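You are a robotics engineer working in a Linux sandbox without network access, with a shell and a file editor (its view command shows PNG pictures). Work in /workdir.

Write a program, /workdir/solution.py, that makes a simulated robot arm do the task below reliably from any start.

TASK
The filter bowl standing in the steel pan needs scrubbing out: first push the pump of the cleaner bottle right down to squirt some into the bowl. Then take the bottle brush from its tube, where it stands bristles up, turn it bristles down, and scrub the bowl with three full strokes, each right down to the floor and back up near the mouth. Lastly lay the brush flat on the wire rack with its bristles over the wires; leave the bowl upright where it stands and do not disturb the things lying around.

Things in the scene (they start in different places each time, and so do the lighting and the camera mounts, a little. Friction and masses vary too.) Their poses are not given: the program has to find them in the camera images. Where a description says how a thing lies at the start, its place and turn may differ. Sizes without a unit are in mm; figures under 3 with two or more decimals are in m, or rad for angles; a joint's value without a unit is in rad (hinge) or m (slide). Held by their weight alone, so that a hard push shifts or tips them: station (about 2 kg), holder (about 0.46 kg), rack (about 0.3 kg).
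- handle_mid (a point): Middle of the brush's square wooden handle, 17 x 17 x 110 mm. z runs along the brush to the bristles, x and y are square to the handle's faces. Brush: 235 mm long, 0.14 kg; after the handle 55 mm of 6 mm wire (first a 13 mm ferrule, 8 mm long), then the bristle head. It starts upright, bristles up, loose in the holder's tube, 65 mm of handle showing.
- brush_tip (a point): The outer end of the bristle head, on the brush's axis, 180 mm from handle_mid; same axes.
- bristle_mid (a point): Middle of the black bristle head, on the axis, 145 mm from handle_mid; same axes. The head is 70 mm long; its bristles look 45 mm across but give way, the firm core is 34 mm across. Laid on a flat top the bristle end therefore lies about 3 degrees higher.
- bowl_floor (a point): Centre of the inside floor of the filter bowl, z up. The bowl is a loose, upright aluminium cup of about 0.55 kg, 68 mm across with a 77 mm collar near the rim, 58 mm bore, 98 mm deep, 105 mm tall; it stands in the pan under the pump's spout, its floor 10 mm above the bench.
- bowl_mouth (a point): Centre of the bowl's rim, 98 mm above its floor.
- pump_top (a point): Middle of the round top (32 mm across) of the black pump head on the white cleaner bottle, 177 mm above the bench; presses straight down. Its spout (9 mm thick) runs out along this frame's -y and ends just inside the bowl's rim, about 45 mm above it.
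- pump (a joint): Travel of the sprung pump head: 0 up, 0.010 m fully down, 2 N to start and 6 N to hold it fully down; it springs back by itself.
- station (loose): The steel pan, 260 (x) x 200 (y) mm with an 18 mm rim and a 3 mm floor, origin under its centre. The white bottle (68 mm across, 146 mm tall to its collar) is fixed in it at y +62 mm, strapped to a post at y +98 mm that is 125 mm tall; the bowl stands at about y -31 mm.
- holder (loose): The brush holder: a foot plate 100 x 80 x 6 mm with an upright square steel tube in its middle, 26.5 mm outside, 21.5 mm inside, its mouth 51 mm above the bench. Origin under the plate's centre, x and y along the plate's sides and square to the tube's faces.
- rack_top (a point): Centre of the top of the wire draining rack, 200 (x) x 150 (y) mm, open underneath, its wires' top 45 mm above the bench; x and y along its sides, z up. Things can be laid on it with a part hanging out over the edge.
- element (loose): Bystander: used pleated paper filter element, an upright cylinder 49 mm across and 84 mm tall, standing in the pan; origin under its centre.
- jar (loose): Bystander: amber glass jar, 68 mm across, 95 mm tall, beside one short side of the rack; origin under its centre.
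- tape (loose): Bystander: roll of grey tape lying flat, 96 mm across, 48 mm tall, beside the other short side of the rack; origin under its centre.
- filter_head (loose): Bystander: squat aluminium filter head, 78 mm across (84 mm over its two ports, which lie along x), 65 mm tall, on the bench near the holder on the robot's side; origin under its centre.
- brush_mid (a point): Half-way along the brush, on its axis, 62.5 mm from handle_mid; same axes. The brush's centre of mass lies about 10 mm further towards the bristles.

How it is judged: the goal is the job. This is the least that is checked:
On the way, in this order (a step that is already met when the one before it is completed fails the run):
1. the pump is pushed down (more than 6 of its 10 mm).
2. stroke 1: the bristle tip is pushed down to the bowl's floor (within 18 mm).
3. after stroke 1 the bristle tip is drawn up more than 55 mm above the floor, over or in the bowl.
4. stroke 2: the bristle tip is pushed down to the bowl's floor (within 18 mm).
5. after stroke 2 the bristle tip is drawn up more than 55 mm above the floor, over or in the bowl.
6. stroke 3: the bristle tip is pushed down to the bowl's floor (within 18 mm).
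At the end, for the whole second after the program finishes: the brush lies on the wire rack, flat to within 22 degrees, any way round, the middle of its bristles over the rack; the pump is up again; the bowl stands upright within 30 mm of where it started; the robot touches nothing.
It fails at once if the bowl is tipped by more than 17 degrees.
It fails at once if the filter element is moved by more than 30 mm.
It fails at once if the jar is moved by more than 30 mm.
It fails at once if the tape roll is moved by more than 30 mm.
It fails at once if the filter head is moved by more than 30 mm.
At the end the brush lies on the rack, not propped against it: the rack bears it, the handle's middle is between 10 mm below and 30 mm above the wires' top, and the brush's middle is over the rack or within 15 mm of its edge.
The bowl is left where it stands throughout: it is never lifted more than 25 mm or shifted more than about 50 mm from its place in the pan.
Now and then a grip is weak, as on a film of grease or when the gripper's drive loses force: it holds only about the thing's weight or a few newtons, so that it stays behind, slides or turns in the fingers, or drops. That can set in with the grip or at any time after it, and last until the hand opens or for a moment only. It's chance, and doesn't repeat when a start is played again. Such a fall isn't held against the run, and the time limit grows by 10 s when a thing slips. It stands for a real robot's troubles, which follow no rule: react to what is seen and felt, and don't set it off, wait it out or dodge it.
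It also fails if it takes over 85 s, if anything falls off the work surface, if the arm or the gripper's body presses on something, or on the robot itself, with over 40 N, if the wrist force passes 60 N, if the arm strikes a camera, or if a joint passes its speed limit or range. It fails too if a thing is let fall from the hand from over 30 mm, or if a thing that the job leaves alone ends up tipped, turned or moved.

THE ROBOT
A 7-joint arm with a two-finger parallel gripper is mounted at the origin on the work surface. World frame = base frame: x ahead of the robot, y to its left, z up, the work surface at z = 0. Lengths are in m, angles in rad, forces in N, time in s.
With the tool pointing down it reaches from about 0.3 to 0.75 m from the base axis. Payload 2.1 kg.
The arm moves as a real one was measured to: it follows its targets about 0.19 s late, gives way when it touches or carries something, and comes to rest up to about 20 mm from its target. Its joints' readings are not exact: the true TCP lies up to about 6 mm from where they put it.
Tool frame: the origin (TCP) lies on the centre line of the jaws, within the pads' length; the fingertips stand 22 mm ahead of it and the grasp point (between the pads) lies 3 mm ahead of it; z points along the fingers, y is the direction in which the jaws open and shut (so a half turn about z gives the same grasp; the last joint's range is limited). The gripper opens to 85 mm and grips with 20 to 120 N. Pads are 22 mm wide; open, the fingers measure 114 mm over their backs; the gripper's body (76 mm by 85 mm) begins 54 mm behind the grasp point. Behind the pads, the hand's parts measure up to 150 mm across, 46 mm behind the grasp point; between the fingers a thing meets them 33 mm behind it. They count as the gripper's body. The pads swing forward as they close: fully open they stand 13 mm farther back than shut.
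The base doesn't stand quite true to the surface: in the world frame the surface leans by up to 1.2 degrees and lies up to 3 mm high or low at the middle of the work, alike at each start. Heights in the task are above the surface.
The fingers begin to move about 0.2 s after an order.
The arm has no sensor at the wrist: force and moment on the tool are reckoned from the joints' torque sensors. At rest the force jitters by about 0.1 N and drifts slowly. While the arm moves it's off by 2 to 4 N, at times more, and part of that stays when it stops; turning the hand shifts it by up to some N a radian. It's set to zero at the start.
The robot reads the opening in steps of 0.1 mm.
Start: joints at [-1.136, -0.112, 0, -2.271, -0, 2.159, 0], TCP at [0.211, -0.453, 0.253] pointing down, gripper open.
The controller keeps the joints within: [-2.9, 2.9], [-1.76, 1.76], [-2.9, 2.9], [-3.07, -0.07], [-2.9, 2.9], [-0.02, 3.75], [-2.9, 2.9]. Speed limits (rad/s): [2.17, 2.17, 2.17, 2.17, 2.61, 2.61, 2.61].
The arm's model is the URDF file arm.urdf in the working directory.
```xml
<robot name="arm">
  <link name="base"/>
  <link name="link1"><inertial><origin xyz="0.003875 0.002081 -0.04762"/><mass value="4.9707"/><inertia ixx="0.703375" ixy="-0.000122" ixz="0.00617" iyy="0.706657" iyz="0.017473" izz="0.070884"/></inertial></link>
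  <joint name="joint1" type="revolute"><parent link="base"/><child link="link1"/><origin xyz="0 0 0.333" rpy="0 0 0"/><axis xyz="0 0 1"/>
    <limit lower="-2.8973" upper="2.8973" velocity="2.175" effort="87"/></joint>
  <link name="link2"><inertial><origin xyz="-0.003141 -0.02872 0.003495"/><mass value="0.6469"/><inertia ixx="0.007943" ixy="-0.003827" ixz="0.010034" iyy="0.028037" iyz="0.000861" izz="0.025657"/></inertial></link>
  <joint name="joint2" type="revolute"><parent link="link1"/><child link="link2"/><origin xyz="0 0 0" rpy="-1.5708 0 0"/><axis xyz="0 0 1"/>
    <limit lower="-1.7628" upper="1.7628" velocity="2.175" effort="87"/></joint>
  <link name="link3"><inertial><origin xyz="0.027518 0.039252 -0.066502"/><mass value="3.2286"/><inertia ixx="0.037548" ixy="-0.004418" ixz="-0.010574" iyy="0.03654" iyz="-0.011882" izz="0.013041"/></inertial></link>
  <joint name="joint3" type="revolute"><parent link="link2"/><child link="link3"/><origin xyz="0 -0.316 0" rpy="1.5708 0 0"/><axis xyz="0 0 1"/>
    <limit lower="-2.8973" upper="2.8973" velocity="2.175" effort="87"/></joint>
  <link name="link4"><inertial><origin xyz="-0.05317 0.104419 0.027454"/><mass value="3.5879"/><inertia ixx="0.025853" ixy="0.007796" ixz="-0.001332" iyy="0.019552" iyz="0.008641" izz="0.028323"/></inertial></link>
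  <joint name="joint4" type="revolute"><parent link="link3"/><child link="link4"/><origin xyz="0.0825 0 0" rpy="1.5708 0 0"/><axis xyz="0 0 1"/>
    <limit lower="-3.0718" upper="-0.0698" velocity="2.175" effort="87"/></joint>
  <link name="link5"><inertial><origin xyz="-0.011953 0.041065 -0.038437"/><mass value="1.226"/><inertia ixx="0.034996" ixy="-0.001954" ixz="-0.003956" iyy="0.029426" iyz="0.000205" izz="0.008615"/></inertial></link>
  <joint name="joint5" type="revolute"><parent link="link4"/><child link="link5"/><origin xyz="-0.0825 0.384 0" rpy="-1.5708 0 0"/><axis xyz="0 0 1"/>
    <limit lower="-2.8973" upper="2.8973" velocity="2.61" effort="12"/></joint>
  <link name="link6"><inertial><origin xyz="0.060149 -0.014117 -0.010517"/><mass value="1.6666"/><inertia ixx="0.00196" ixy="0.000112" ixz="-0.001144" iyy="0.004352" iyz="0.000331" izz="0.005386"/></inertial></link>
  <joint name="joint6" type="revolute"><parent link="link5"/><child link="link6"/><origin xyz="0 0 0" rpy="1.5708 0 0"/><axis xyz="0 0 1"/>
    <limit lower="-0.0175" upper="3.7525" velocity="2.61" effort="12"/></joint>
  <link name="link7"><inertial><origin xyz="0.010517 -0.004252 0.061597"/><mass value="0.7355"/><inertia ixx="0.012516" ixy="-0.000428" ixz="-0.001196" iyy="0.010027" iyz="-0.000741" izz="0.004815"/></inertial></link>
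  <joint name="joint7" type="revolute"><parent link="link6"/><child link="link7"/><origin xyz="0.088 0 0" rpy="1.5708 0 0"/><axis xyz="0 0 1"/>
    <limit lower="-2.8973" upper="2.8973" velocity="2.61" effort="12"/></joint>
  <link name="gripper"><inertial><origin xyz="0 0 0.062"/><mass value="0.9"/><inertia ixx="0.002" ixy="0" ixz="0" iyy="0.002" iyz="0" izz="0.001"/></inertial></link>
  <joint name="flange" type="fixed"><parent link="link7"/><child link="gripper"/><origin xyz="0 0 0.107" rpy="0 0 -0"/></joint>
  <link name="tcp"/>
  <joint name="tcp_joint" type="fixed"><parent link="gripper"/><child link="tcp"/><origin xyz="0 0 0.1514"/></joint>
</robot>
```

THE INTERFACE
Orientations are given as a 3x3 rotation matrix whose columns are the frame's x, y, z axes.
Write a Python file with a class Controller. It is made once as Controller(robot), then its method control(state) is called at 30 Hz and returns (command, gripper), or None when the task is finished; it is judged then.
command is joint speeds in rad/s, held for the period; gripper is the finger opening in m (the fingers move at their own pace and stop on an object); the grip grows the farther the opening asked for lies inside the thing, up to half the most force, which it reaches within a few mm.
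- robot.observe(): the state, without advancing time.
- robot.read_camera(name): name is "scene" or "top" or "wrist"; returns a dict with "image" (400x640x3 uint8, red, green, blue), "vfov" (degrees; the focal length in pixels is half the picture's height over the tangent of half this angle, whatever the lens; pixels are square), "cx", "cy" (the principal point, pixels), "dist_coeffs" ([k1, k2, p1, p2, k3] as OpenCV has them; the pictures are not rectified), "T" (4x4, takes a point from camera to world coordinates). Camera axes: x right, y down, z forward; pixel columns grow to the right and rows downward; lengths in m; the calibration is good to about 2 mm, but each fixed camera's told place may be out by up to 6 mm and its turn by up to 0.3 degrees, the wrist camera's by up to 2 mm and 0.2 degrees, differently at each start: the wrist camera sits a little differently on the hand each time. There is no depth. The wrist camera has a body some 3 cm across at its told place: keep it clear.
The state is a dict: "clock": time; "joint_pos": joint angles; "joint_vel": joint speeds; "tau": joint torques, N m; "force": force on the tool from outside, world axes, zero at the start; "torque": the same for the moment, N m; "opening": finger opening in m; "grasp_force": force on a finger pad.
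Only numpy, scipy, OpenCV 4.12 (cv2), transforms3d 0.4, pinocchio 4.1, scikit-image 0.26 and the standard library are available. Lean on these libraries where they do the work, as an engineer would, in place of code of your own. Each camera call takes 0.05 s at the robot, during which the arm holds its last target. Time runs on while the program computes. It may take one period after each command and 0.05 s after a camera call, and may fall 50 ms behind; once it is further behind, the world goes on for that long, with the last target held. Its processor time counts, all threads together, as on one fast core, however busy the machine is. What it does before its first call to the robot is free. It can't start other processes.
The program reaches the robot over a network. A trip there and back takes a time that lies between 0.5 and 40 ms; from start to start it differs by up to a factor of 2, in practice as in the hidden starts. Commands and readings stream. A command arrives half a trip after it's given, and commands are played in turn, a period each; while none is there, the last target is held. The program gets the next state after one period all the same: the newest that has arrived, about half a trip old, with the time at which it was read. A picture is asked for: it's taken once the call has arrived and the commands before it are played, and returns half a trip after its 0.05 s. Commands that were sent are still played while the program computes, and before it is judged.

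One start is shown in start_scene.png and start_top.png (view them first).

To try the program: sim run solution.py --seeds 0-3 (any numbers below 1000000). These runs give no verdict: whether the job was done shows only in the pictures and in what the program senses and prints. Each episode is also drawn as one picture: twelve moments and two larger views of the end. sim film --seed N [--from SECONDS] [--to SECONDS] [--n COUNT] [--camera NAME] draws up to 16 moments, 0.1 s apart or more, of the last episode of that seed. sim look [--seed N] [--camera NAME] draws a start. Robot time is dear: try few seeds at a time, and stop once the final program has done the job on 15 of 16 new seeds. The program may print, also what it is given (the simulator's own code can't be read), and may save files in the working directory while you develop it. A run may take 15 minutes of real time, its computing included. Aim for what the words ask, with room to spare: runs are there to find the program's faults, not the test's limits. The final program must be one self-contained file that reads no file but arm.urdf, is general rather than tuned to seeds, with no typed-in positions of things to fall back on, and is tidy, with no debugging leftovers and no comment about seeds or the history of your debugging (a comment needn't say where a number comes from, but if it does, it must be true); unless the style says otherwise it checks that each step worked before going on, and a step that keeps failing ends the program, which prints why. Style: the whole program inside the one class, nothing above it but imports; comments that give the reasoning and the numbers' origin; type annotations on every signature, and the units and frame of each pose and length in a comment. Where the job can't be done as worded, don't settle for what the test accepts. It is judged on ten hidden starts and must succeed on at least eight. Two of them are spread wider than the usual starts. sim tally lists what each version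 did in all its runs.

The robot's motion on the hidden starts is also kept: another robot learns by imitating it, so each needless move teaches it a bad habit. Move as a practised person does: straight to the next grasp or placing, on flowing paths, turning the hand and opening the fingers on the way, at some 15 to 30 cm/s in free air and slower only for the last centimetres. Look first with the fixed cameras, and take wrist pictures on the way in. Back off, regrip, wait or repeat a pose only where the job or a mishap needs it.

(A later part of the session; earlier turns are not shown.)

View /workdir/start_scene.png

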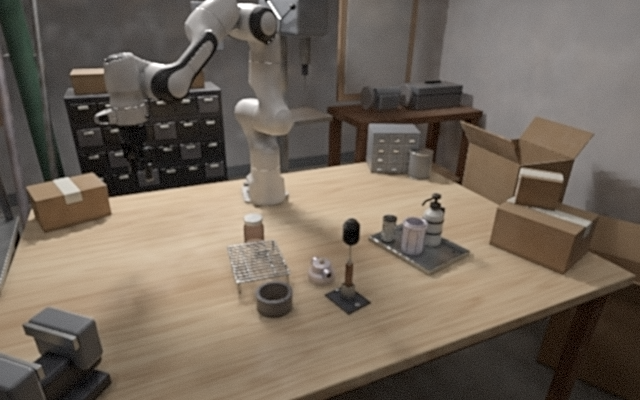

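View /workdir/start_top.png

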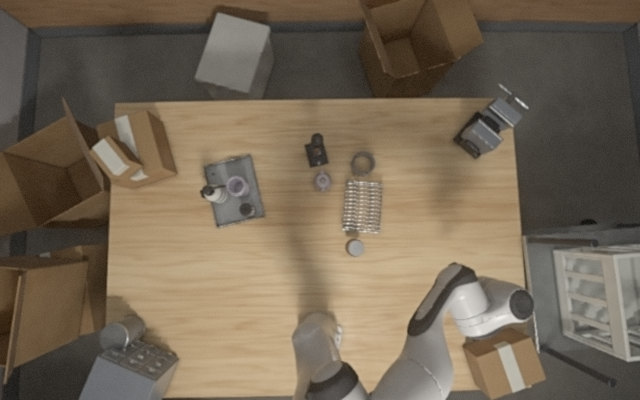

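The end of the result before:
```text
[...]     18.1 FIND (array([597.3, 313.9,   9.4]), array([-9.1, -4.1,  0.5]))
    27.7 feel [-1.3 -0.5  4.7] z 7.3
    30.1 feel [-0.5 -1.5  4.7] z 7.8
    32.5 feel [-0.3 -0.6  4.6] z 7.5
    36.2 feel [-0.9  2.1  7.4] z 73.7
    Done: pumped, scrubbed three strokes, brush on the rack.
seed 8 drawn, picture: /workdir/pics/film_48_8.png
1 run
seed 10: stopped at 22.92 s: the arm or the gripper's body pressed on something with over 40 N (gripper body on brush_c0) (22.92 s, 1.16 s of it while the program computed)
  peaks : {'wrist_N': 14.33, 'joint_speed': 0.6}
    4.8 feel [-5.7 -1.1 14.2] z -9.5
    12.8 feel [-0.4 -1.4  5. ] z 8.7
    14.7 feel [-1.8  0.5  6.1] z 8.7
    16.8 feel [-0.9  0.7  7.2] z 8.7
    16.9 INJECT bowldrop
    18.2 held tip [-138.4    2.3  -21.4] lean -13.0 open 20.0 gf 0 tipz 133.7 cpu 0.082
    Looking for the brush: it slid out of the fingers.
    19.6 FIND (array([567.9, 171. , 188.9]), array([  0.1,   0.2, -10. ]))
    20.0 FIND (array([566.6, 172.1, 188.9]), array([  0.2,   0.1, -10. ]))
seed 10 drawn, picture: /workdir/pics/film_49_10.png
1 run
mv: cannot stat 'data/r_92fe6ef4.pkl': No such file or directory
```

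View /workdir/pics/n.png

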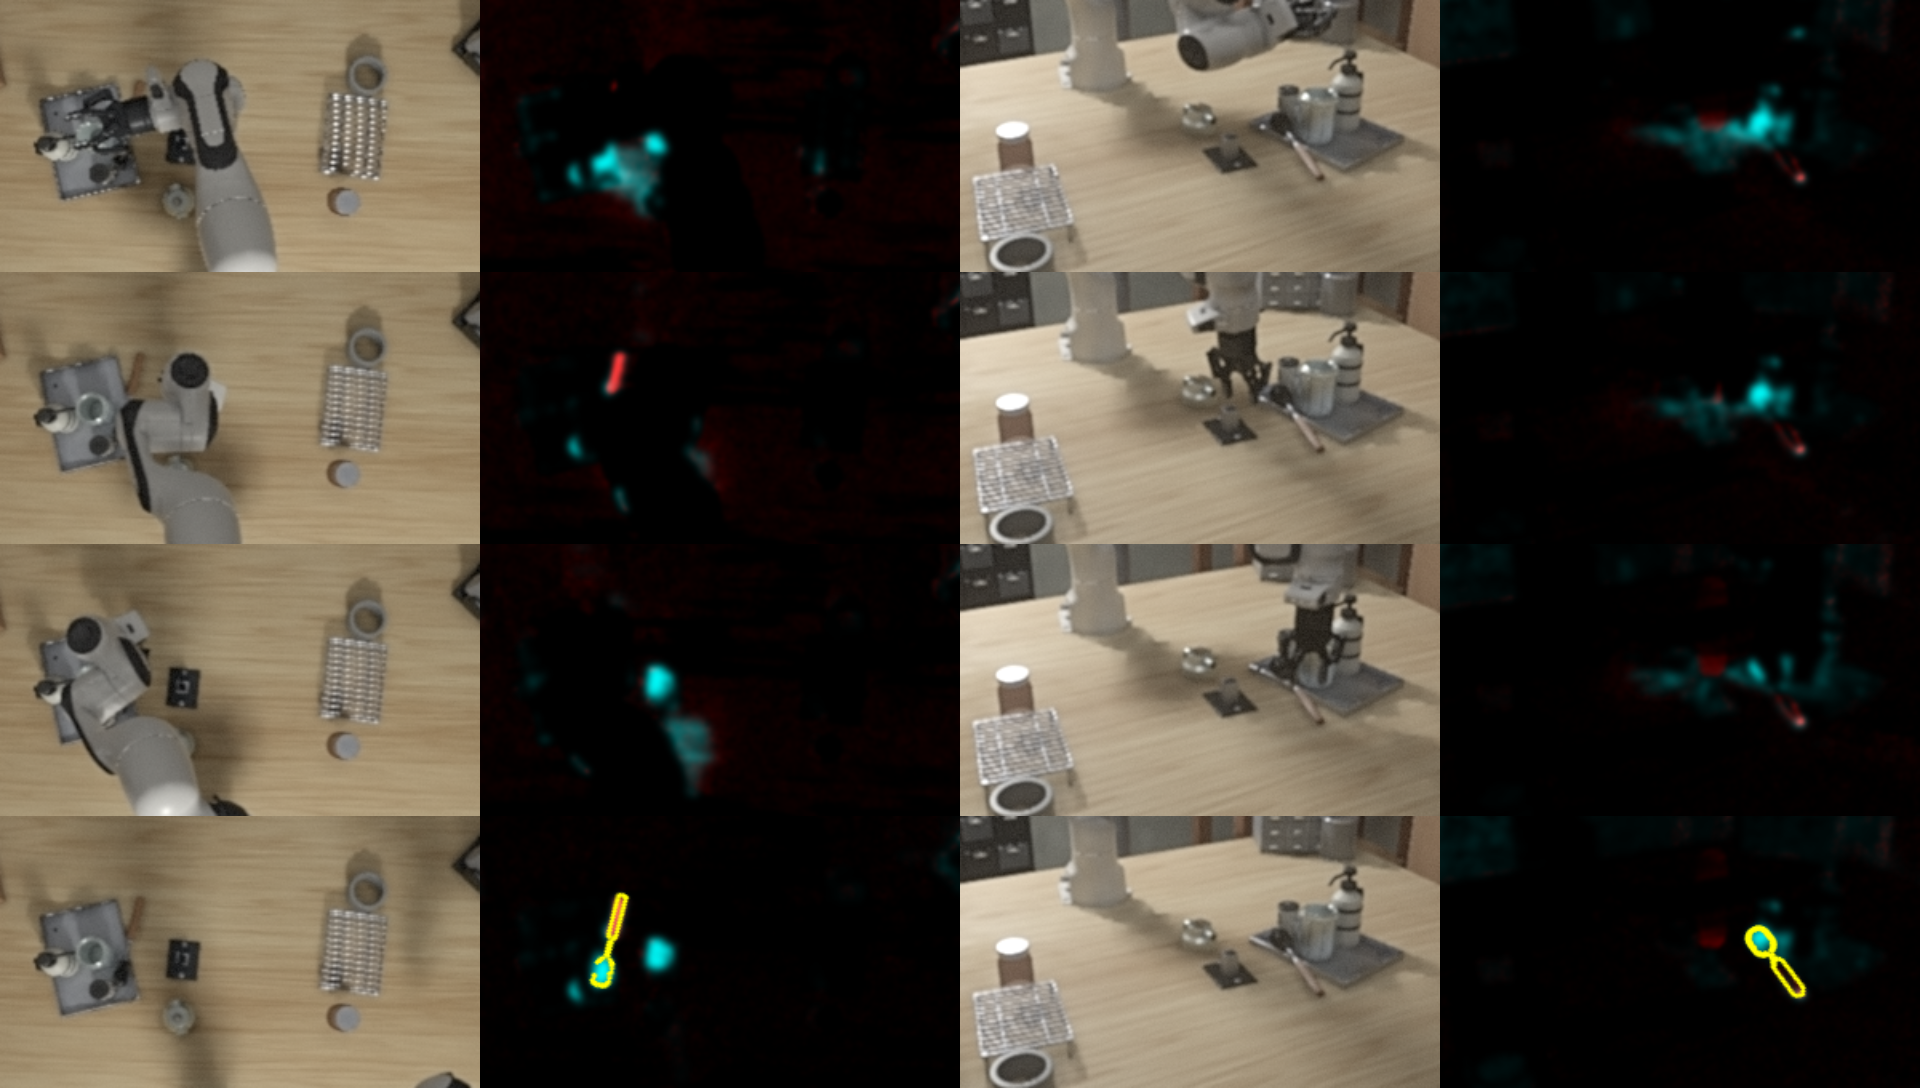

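```bash
cd /workdir; cp data/run12.pkl data/run12b.pkl; cp data/run8.pkl data/run8e.pkl; cp data/run5.pkl data/run5l.pkl; cp $(sim film --seed 10 --from 20.2 --to 22.9 --n 12 --camera wrist | awk '{print $2}') pics/m.png; python dev/show.py 8e 7,14,15,18,19,20,23,28,29
```

View /workdir/pics/m.png

View /workdir/pics/n.png

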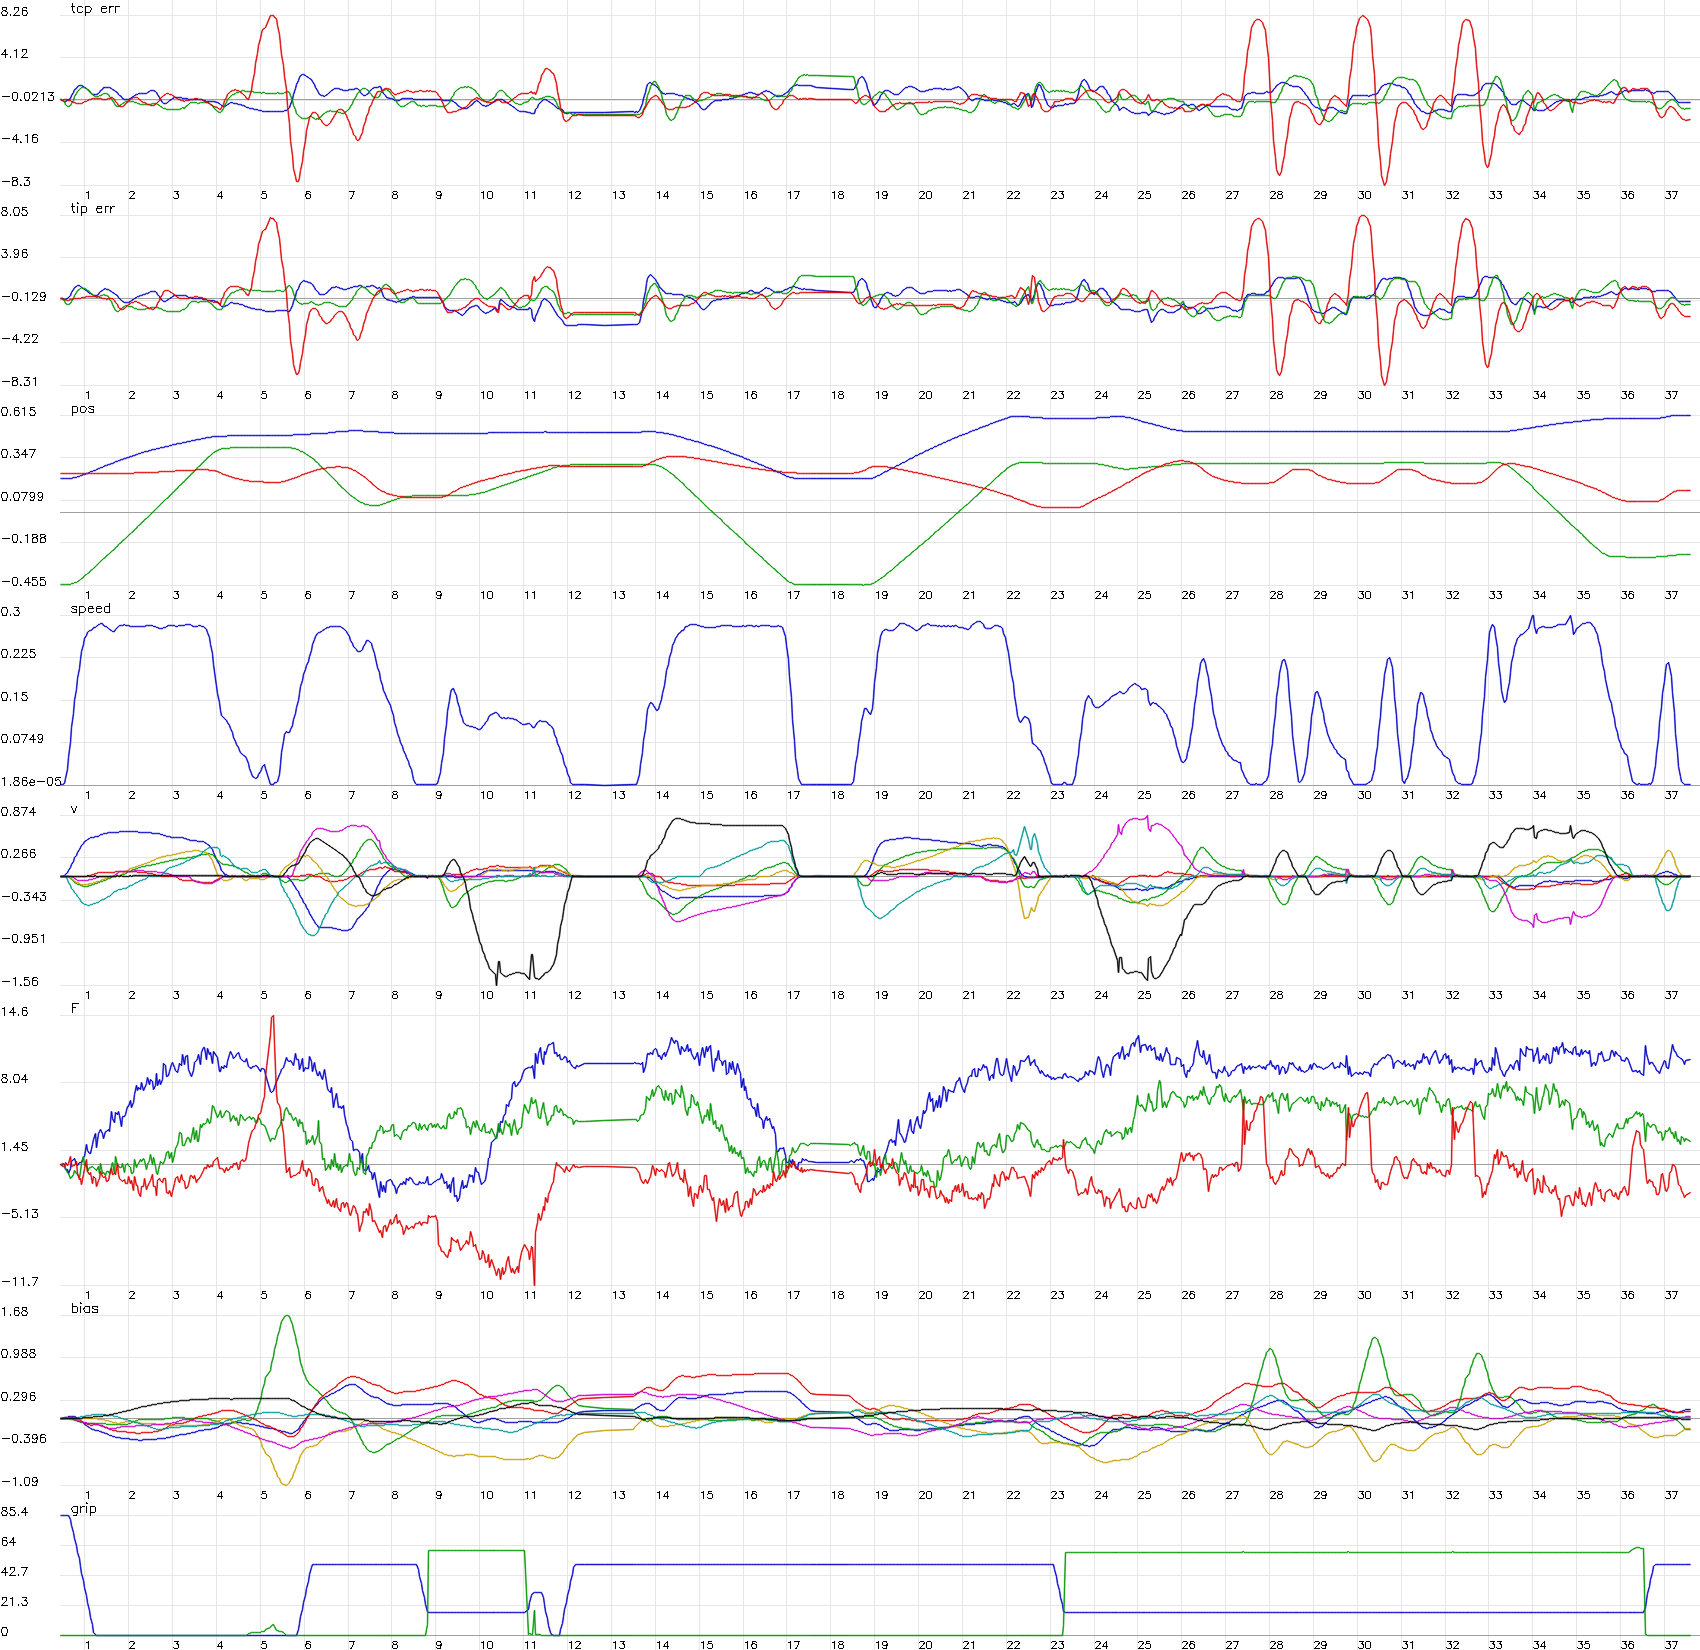

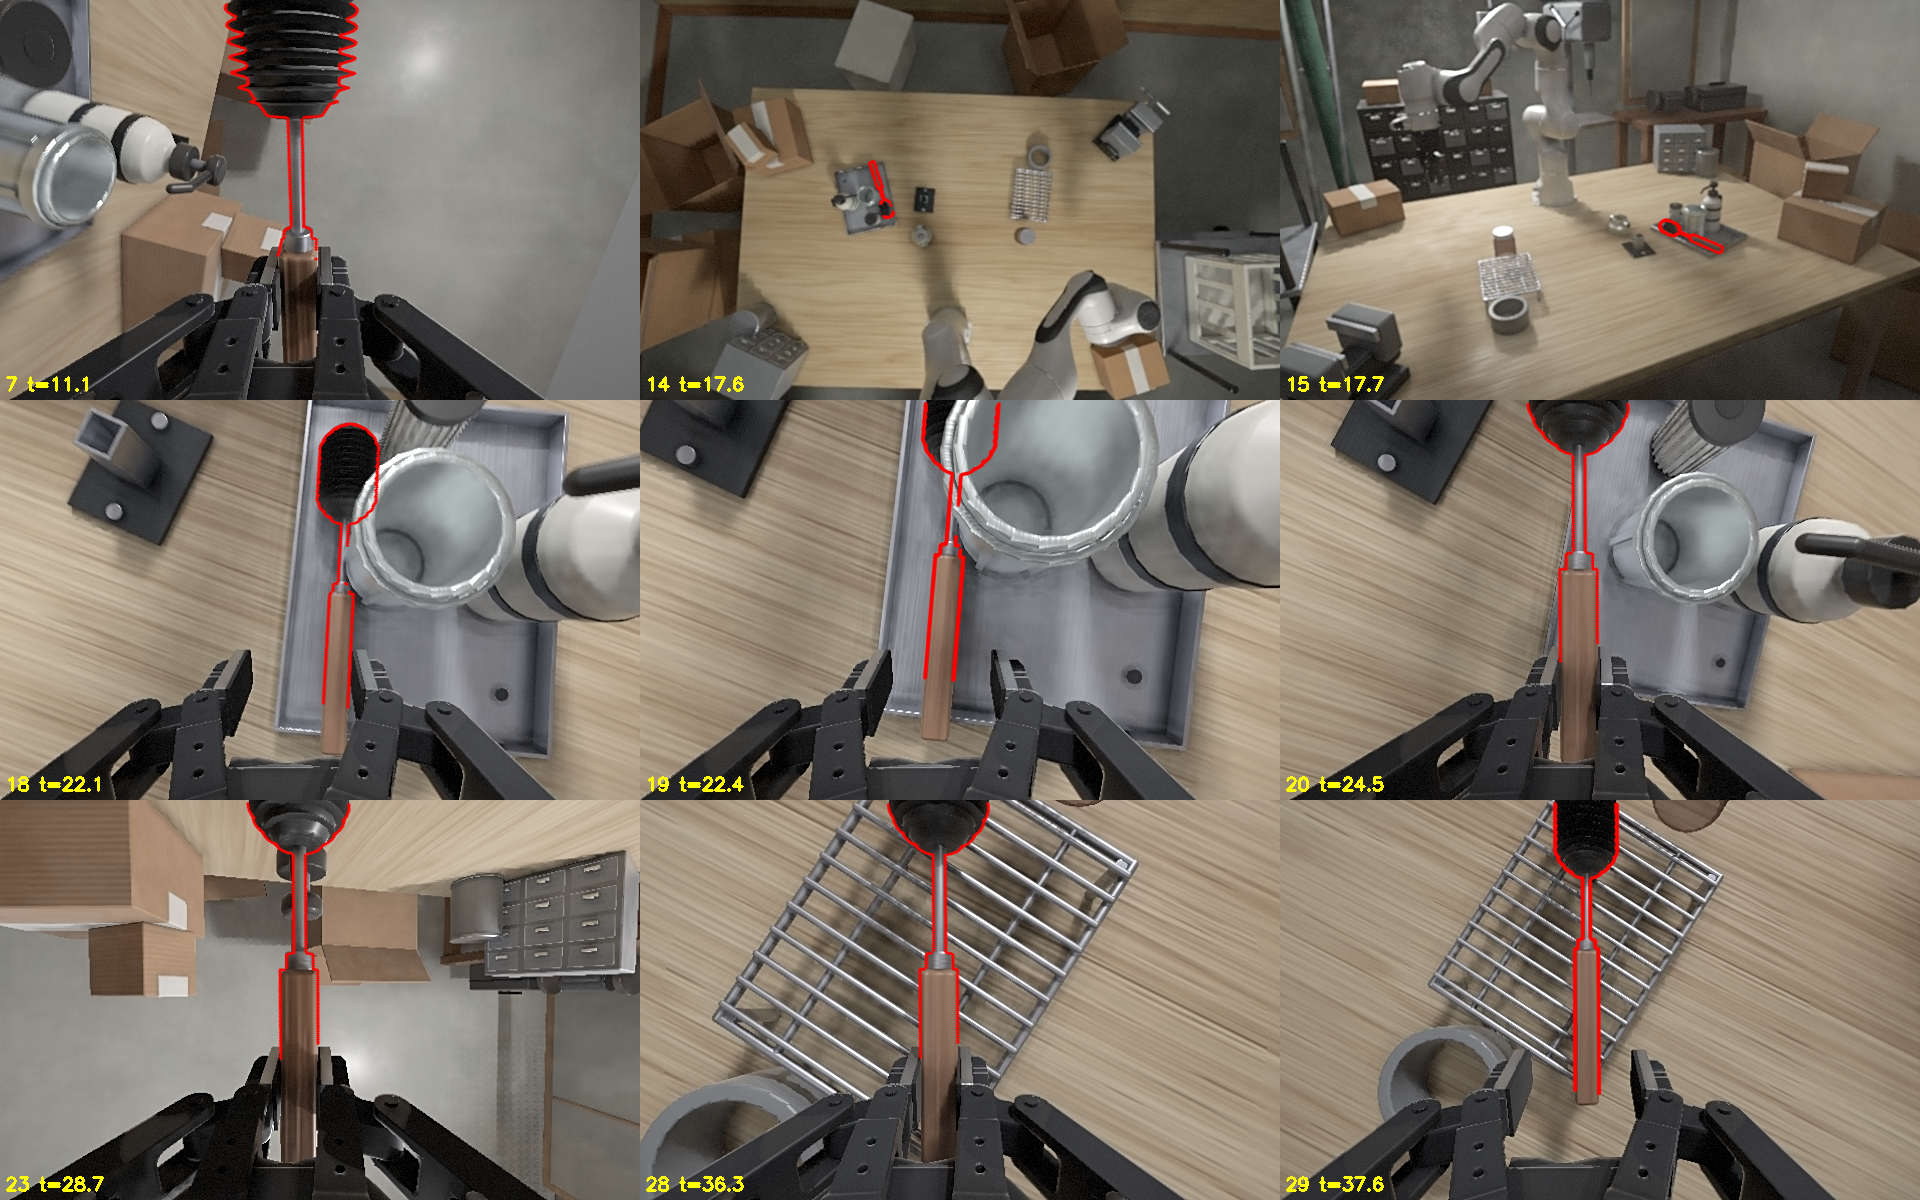

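```bash
cd /workdir; cp $(sim film --seed 10 --from 20.2 --to 22.9 --n 12 --camera wrist | awk '{print $2}') pics/o.png
```

View /workdir/pics/o.png

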